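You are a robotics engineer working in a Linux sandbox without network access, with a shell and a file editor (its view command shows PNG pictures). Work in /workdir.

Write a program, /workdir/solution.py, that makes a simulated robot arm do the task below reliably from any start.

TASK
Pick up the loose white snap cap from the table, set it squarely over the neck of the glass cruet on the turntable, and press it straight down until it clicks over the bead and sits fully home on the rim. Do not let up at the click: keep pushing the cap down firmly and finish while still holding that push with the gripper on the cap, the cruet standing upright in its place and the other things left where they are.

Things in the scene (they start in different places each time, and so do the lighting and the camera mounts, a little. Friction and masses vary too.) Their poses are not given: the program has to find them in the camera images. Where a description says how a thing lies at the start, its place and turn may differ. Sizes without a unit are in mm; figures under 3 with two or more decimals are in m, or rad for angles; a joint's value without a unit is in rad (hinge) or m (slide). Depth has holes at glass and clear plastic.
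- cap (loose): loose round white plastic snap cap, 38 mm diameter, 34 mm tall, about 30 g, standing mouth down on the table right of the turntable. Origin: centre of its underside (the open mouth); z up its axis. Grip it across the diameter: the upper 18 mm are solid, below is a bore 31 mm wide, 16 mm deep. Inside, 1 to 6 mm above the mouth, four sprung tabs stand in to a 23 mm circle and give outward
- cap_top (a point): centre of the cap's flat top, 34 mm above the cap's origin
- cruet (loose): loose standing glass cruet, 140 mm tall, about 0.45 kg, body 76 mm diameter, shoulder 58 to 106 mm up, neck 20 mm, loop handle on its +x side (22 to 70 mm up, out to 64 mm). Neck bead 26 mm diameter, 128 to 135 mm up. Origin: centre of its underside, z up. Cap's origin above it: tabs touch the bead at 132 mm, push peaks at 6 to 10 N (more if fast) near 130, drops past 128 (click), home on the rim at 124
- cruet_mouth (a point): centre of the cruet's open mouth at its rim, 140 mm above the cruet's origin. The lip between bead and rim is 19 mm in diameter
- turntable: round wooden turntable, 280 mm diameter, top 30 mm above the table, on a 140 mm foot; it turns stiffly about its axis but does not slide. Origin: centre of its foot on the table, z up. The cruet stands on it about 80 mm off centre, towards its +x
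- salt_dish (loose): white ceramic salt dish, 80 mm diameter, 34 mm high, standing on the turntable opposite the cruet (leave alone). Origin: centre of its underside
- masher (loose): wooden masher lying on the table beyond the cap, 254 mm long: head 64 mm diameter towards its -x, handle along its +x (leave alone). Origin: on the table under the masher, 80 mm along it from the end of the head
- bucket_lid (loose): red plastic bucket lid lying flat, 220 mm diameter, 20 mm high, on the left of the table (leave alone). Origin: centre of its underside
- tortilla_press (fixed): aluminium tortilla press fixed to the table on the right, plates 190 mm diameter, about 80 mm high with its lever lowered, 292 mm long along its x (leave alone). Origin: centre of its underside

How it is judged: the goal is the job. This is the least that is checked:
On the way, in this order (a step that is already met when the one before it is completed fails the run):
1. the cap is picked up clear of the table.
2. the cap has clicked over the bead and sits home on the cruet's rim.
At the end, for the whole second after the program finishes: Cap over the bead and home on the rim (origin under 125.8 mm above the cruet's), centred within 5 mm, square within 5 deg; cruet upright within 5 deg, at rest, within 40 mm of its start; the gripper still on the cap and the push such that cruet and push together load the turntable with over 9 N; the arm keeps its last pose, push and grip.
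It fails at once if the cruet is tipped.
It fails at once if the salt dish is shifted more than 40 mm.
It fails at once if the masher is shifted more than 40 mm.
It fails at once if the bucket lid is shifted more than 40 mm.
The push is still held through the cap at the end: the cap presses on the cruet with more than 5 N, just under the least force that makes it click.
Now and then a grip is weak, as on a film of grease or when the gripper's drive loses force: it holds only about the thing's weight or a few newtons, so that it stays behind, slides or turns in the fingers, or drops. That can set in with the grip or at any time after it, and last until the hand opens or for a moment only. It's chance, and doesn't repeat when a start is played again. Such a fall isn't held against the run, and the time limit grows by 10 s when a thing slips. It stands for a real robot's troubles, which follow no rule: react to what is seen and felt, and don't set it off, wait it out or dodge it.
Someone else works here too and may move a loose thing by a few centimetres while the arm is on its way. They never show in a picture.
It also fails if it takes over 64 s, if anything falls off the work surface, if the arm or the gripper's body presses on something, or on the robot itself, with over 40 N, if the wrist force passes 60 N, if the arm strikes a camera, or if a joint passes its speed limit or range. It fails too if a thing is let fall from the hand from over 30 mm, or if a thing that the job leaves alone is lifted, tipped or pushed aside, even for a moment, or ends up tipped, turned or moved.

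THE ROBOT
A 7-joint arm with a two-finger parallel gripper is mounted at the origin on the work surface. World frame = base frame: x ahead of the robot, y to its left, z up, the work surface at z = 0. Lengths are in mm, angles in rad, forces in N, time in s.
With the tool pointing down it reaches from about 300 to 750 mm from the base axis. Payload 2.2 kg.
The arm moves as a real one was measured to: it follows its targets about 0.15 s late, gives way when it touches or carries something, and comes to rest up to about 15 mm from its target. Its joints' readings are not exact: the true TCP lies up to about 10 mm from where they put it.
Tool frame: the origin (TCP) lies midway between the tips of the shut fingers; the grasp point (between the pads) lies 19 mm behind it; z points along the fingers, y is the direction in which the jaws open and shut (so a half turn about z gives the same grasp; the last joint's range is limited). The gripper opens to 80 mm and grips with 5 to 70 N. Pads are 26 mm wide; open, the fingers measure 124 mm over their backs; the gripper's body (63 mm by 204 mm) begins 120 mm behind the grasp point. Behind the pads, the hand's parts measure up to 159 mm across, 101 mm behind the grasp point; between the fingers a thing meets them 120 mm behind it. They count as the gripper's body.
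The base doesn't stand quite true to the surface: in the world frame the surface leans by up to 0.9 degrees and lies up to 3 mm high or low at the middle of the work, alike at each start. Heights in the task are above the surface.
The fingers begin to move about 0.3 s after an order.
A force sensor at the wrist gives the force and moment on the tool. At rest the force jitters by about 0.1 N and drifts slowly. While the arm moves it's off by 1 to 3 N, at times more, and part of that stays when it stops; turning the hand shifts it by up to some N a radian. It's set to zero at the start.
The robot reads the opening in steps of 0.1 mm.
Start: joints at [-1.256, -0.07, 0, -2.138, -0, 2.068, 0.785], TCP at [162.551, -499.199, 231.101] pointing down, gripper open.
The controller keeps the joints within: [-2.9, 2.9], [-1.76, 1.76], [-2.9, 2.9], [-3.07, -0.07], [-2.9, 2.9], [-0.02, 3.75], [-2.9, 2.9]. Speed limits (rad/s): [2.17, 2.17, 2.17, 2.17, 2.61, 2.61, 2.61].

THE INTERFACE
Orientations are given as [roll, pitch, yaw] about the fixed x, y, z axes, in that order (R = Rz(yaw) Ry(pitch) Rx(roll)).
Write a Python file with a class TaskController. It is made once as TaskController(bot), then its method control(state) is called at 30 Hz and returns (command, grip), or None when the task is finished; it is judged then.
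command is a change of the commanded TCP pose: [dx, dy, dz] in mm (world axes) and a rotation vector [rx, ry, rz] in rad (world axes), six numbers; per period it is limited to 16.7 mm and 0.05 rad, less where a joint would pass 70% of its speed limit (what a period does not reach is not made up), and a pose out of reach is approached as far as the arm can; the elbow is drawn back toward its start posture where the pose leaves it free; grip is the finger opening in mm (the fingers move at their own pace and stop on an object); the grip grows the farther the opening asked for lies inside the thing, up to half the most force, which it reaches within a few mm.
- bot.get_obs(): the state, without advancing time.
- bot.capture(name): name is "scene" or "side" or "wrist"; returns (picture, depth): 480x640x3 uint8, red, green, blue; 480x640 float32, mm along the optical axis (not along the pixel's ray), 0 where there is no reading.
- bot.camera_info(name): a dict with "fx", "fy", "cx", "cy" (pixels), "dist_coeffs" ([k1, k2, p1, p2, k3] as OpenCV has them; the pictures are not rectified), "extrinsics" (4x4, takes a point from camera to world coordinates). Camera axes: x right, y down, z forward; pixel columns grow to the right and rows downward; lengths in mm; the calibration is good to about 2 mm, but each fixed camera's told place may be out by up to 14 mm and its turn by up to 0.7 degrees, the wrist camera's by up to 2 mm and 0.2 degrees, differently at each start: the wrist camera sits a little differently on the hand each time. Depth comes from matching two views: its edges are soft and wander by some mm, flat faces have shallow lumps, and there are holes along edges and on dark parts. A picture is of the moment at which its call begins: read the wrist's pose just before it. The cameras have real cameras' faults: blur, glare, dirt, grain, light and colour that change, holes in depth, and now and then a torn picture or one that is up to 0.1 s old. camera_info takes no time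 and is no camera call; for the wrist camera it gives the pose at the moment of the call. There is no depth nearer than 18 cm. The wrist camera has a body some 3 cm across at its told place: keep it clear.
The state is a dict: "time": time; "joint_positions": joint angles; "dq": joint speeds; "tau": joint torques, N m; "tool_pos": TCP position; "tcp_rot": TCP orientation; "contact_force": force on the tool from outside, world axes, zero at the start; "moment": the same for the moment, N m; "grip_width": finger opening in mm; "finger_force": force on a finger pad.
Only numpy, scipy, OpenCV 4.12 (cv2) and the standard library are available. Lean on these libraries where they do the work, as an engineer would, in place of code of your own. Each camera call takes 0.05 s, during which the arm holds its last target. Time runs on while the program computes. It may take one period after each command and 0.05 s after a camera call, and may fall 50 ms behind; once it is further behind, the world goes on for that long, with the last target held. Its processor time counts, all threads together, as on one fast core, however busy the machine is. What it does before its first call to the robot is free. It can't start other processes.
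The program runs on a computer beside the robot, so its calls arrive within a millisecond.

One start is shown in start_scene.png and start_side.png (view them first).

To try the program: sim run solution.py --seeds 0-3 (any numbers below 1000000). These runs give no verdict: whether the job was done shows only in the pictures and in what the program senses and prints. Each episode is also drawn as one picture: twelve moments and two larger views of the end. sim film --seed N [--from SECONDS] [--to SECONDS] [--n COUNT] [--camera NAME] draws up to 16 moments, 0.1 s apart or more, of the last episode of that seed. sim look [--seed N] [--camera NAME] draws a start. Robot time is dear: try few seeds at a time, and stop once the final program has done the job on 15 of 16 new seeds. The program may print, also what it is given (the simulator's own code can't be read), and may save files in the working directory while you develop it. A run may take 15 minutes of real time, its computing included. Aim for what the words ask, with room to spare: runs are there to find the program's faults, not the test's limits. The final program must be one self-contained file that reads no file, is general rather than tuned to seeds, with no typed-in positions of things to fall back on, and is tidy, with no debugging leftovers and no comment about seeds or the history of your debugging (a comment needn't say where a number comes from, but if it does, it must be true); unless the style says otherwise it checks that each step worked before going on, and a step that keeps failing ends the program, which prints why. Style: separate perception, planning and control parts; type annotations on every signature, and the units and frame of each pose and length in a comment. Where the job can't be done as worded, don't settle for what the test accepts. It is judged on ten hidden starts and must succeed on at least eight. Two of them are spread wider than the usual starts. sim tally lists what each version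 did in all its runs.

View /workdir/start_scene.png

View /workdir/start_side.png

```bash
cd /workdir; ls -la; sim --help; sim run --help; sim look --help; sim film --help; nproc; python3 -c "import cv2,scipy,numpy;print(cv2.__version__,scipy.__version__,numpy.__version__)"; python3 -c "import matplotlib"
```

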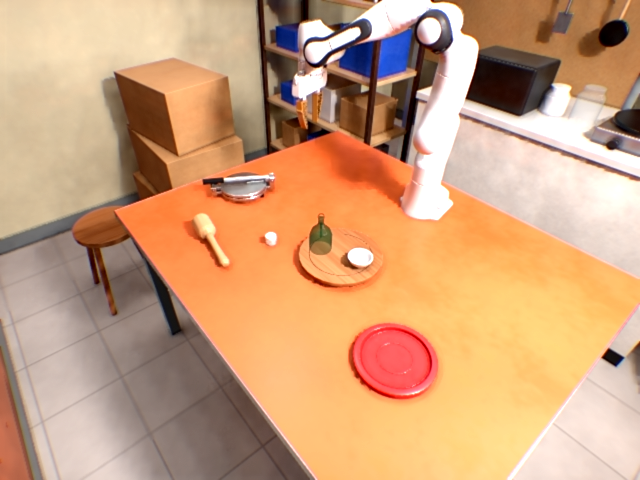

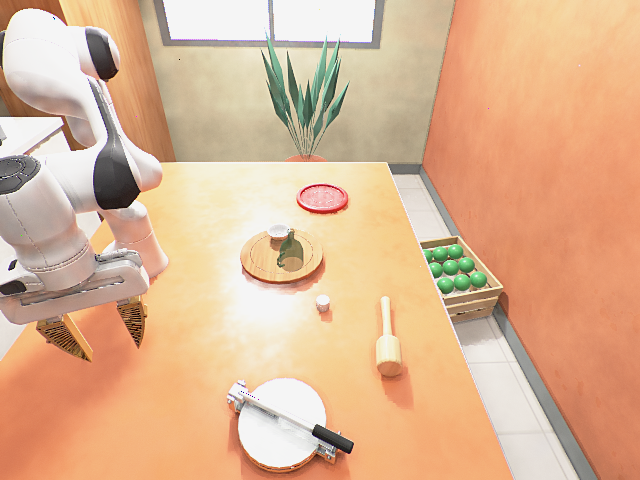

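```text
total 728
drwxr-xr-x  3 agent agent   4096 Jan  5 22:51 .
drwxr-xr-x 23 root  root    4096 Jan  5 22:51 ..
drwxr-xr-x  2 agent agent   4096 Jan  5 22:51 pics
-rw-r--r--  1 agent agent 333598 Jan  1  1970 start_scene.png
-rw-r--r--  1 agent agent 394872 Jan  1  1970 start_side.png
usage: sim [-h] {run,look,film,tally} ...

positional arguments:
  {run,look,film,tally}

options:
  -h, --help            show this help message and exit
usage: sim run [-h] [--seeds SEEDS] [--film] program

positional arguments:
  program

options:
  -h, --help     show this help message and exit
  --seeds SEEDS
  --film
usage: sim look [-h] [--seed SEED] [--camera CAMERA]

options:
  -h, --help       show this help message and exit
  --seed SEED
  --camera CAMERA
usage: sim film [-h] [--seed SEED] [--from START] [--to STOP] [--n N]
                [--camera CAMERA]

options:
  -h, --help       show this help message and exit
  --seed SEED
  --from START
  --to STOP
  --n N
  --camera CAMERA
4
4.12.0 1.16.1 2.3.5
Traceback (most recent call last):
  File "<string>", line 1, in <module>
    import matplotlib
ModuleNotFoundError: No module named 'matplotlib'
```

```bash
cd /workdir; ls pics; sim tally; for s in 1 2 3; do sim look --seed $s; done; sim look --seed 1 --camera wrist; ls pics
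```

```text
no runs yet
picture: /workdir/pics/look_1.png
picture: /workdir/pics/look_2.png
picture: /workdir/pics/look_3.png
picture: /workdir/pics/look_4.png
look_1.png
look_2.png
look_3.png
look_4.png
```

View /workdir/pics/look_1.png

View /workdir/pics/look_2.png

View /workdir/pics/look_3.png

View /workdir/pics/look_4.png

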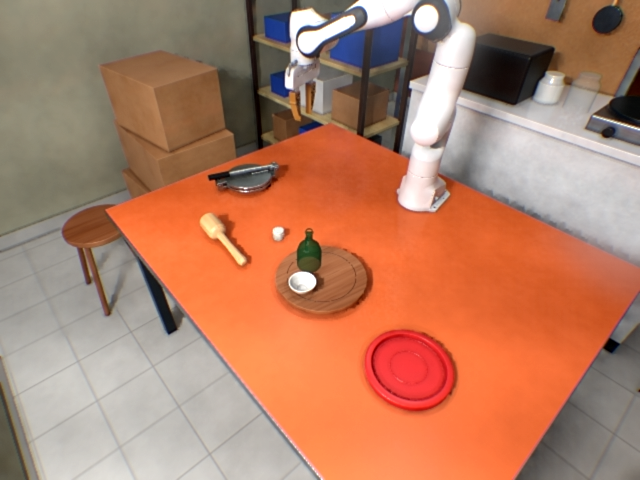

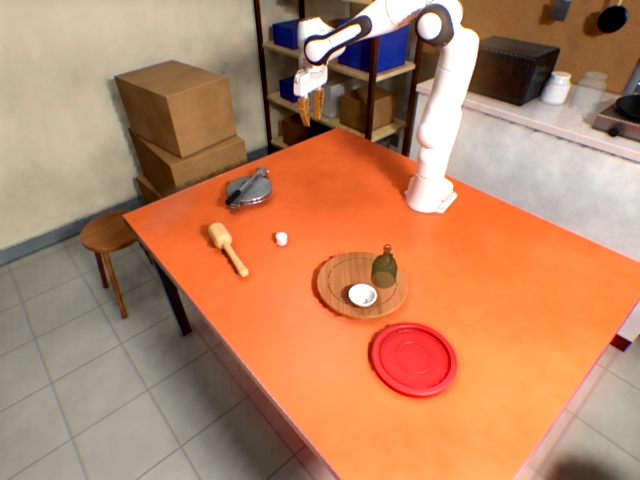

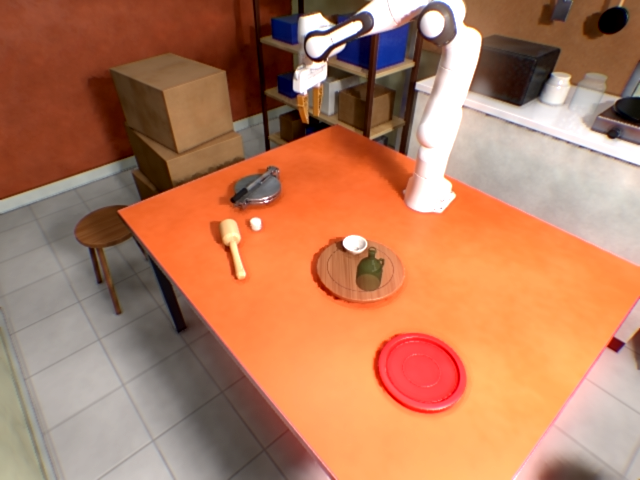

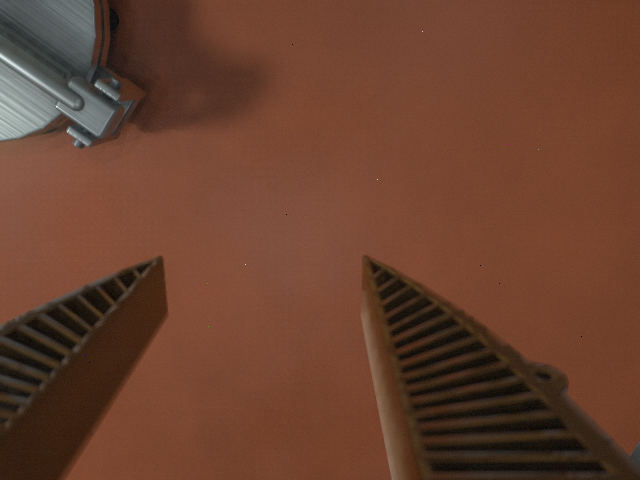

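```bash
cd /workdir; mkdir -p dev data; cat > dev/probe0.py <<'E'
import numpy as np, pickle, time
class TaskController:
    def __init__(s, bot): s.bot=bot
    def control(s, st):
        np.set_printoptions(precision=4,suppress=True)
        d={'st':st}
        for n in ('scene','side','wrist'):
            i=s.bot.camera_info(n); d[n]=(i,)+tuple(s.bot.capture(n)); print(n,i)
        print(st)
        pickle.dump(d,open('/workdir/data/p0_%d.pkl'%int(d['scene'][0]['extrinsics'][0][3]*100),'wb'))
        return None
E
sim run dev/probe0.py --seeds 0-1; ls data
```

```text
seed 0: ran (1.45 s)
  peaks (forces smoothed over 0.04 s; joint_speed as a share of its limit): {'wrist_N': 0.07, 'joint_speed': 0.0}
  printed:
    scene {'fx': 393.66, 'fy': 392.64, 'cx': 311.07, 'cy': 241.75, 'dist_coeffs': array([-0.0514,  0.0538, -0.0002,  0.0007, -0.0175]), 'extrinsics': array([[  -0.764 ,    0.4196,   -0.4901, 1155.2022],
           [   0.6448,    0.5215,   -0.5588,  689.2887],
           [   0.0211,   -0.7429,   -0.669 ,  934.4188],
           [   0.    ,    0.    ,    0.    ,    1.    ]])}
    side {'fx': 366.18, 'fy': 366.23, 'cx': 321.49, 'cy': 235.12, 'dist_coeffs': array([-0.033 ,  0.0374,  0.0003, -0.0001, -0.013 ]), 'extrinsics': array([[   0.9994,   -0.0206,    0.0272,  542.7677],
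           [  -0.0341,   -0.5911,    0.8058, -927.6231],
           [  -0.0005,   -0.8063,   -0.5915,  790.4982],
           [   0.    ,    0.    ,    0.    ,    1.    ]])}
    wrist {'fx': 489.59, 'fy': 489.59, 'cx': 316.41, 'cy': 217.19, 'dist_coeffs': array([0., 0., 0., 0., 0.]), 'extrinsics': array([[  -0.9513,   -0.2969,   -0.083 ,  167.401 ],
           [  -0.3083,    0.9161,    0.2563, -580.6077],
           [  -0.    ,    0.2695,   -0.963 ,  414.6816],
           [   0.    ,    0.    ,    0.    ,    1.    ]])}
    {'time': 0.0, 'joint_positions': array([-1.256 , -0.0667,  0.    , -2.1377, -0.    ,  2.068 ,  0.785 ]), 'dq': array([-0.0013, -0.0006, -0.001 ,  0.0004,  0.0009,  0.0021,  0.0001]), 'tau': array([ -0.0951, -28.4124,  -0.0832,  23.1927,   0.5617,   2.4967,
            -0.0154]), 'tool_pos': array([ 162.5053, -499.0373,  229.4421]), 'tcp_rot': array([ 3.1416,  0.003 , -1.256 ]), 'contact_force': array([0., 0., 0.]), 'moment': array([-0.0015, -0.001 , -0.0022]), 'finger_force': 0.0, 'grip_width': 80.514}
seed 1: ran (1.45 s)
  peaks (forces smoothed over 0.04 s; joint_speed as a share of its limit): {'wrist_N': 0.07, 'joint_speed': 0.0}
  printed:
    scene {'fx': 393.66, 'fy': 392.64, 'cx': 311.07, 'cy': 241.75, 'dist_coeffs': array([-0.0514,  0.0538, -0.0002,  0.0007, -0.0175]), 'extrinsics': array([[  -0.7518,    0.4304,   -0.4996, 1161.3727],
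           [   0.6593,    0.5072,   -0.5551,  670.6186],
           [   0.0145,   -0.7467,   -0.665 ,  888.2048],
           [   0.    ,    0.    ,    0.    ,    1.    ]])}
    side {'fx': 366.18, 'fy': 366.23, 'cx': 321.49, 'cy': 235.12, 'dist_coeffs': array([-0.033 ,  0.0374,  0.0003, -0.0001, -0.013 ]), 'extrinsics': array([[   0.9979,   -0.0572,    0.0298,  542.5857],
           [  -0.0583,   -0.6031,    0.7955, -914.262 ],
           [  -0.0275,   -0.7956,   -0.6052,  805.9968],
           [   0.    ,    0.    ,    0.    ,    1.    ]])}
    wrist {'fx': 489.59, 'fy': 489.59, 'cx': 316.41, 'cy': 217.19, 'dist_coeffs': array([0., 0., 0., 0., 0.]), 'extrinsics': array([[  -0.9513,   -0.2969,   -0.083 ,  167.4007],
           [  -0.3083,    0.9161,    0.2563, -580.6078],
           [  -0.    ,    0.2695,   -0.963 ,  414.6806],
           [   0.    ,    0.    ,    0.    ,    1.    ]])}
    {'time': 0.0, 'joint_positions': array([-1.256 , -0.0667,  0.    , -2.1377,  0.    ,  2.068 ,  0.785 ]), 'dq': array([-0.0011, -0.0001,  0.0016,  0.0016,  0.0011,  0.0011,  0.0005]), 'tau': array([ -0.087 , -28.352 ,  -0.0542,  23.2646,   0.6155,   2.5198,
            -0.0163]), 'tool_pos': array([ 162.5048, -499.0428,  229.4304]), 'tcp_rot': array([-3.1416,  0.003 , -1.256 ]), 'contact_force': array([0., 0., 0.]), 'moment': array([ 0.0022, -0.005 ,  0.0015]), 'finger_force': 0.0, 'grip_width': 80.514}
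2 run
p0_115520.pkl
p0_116137.pkl
```

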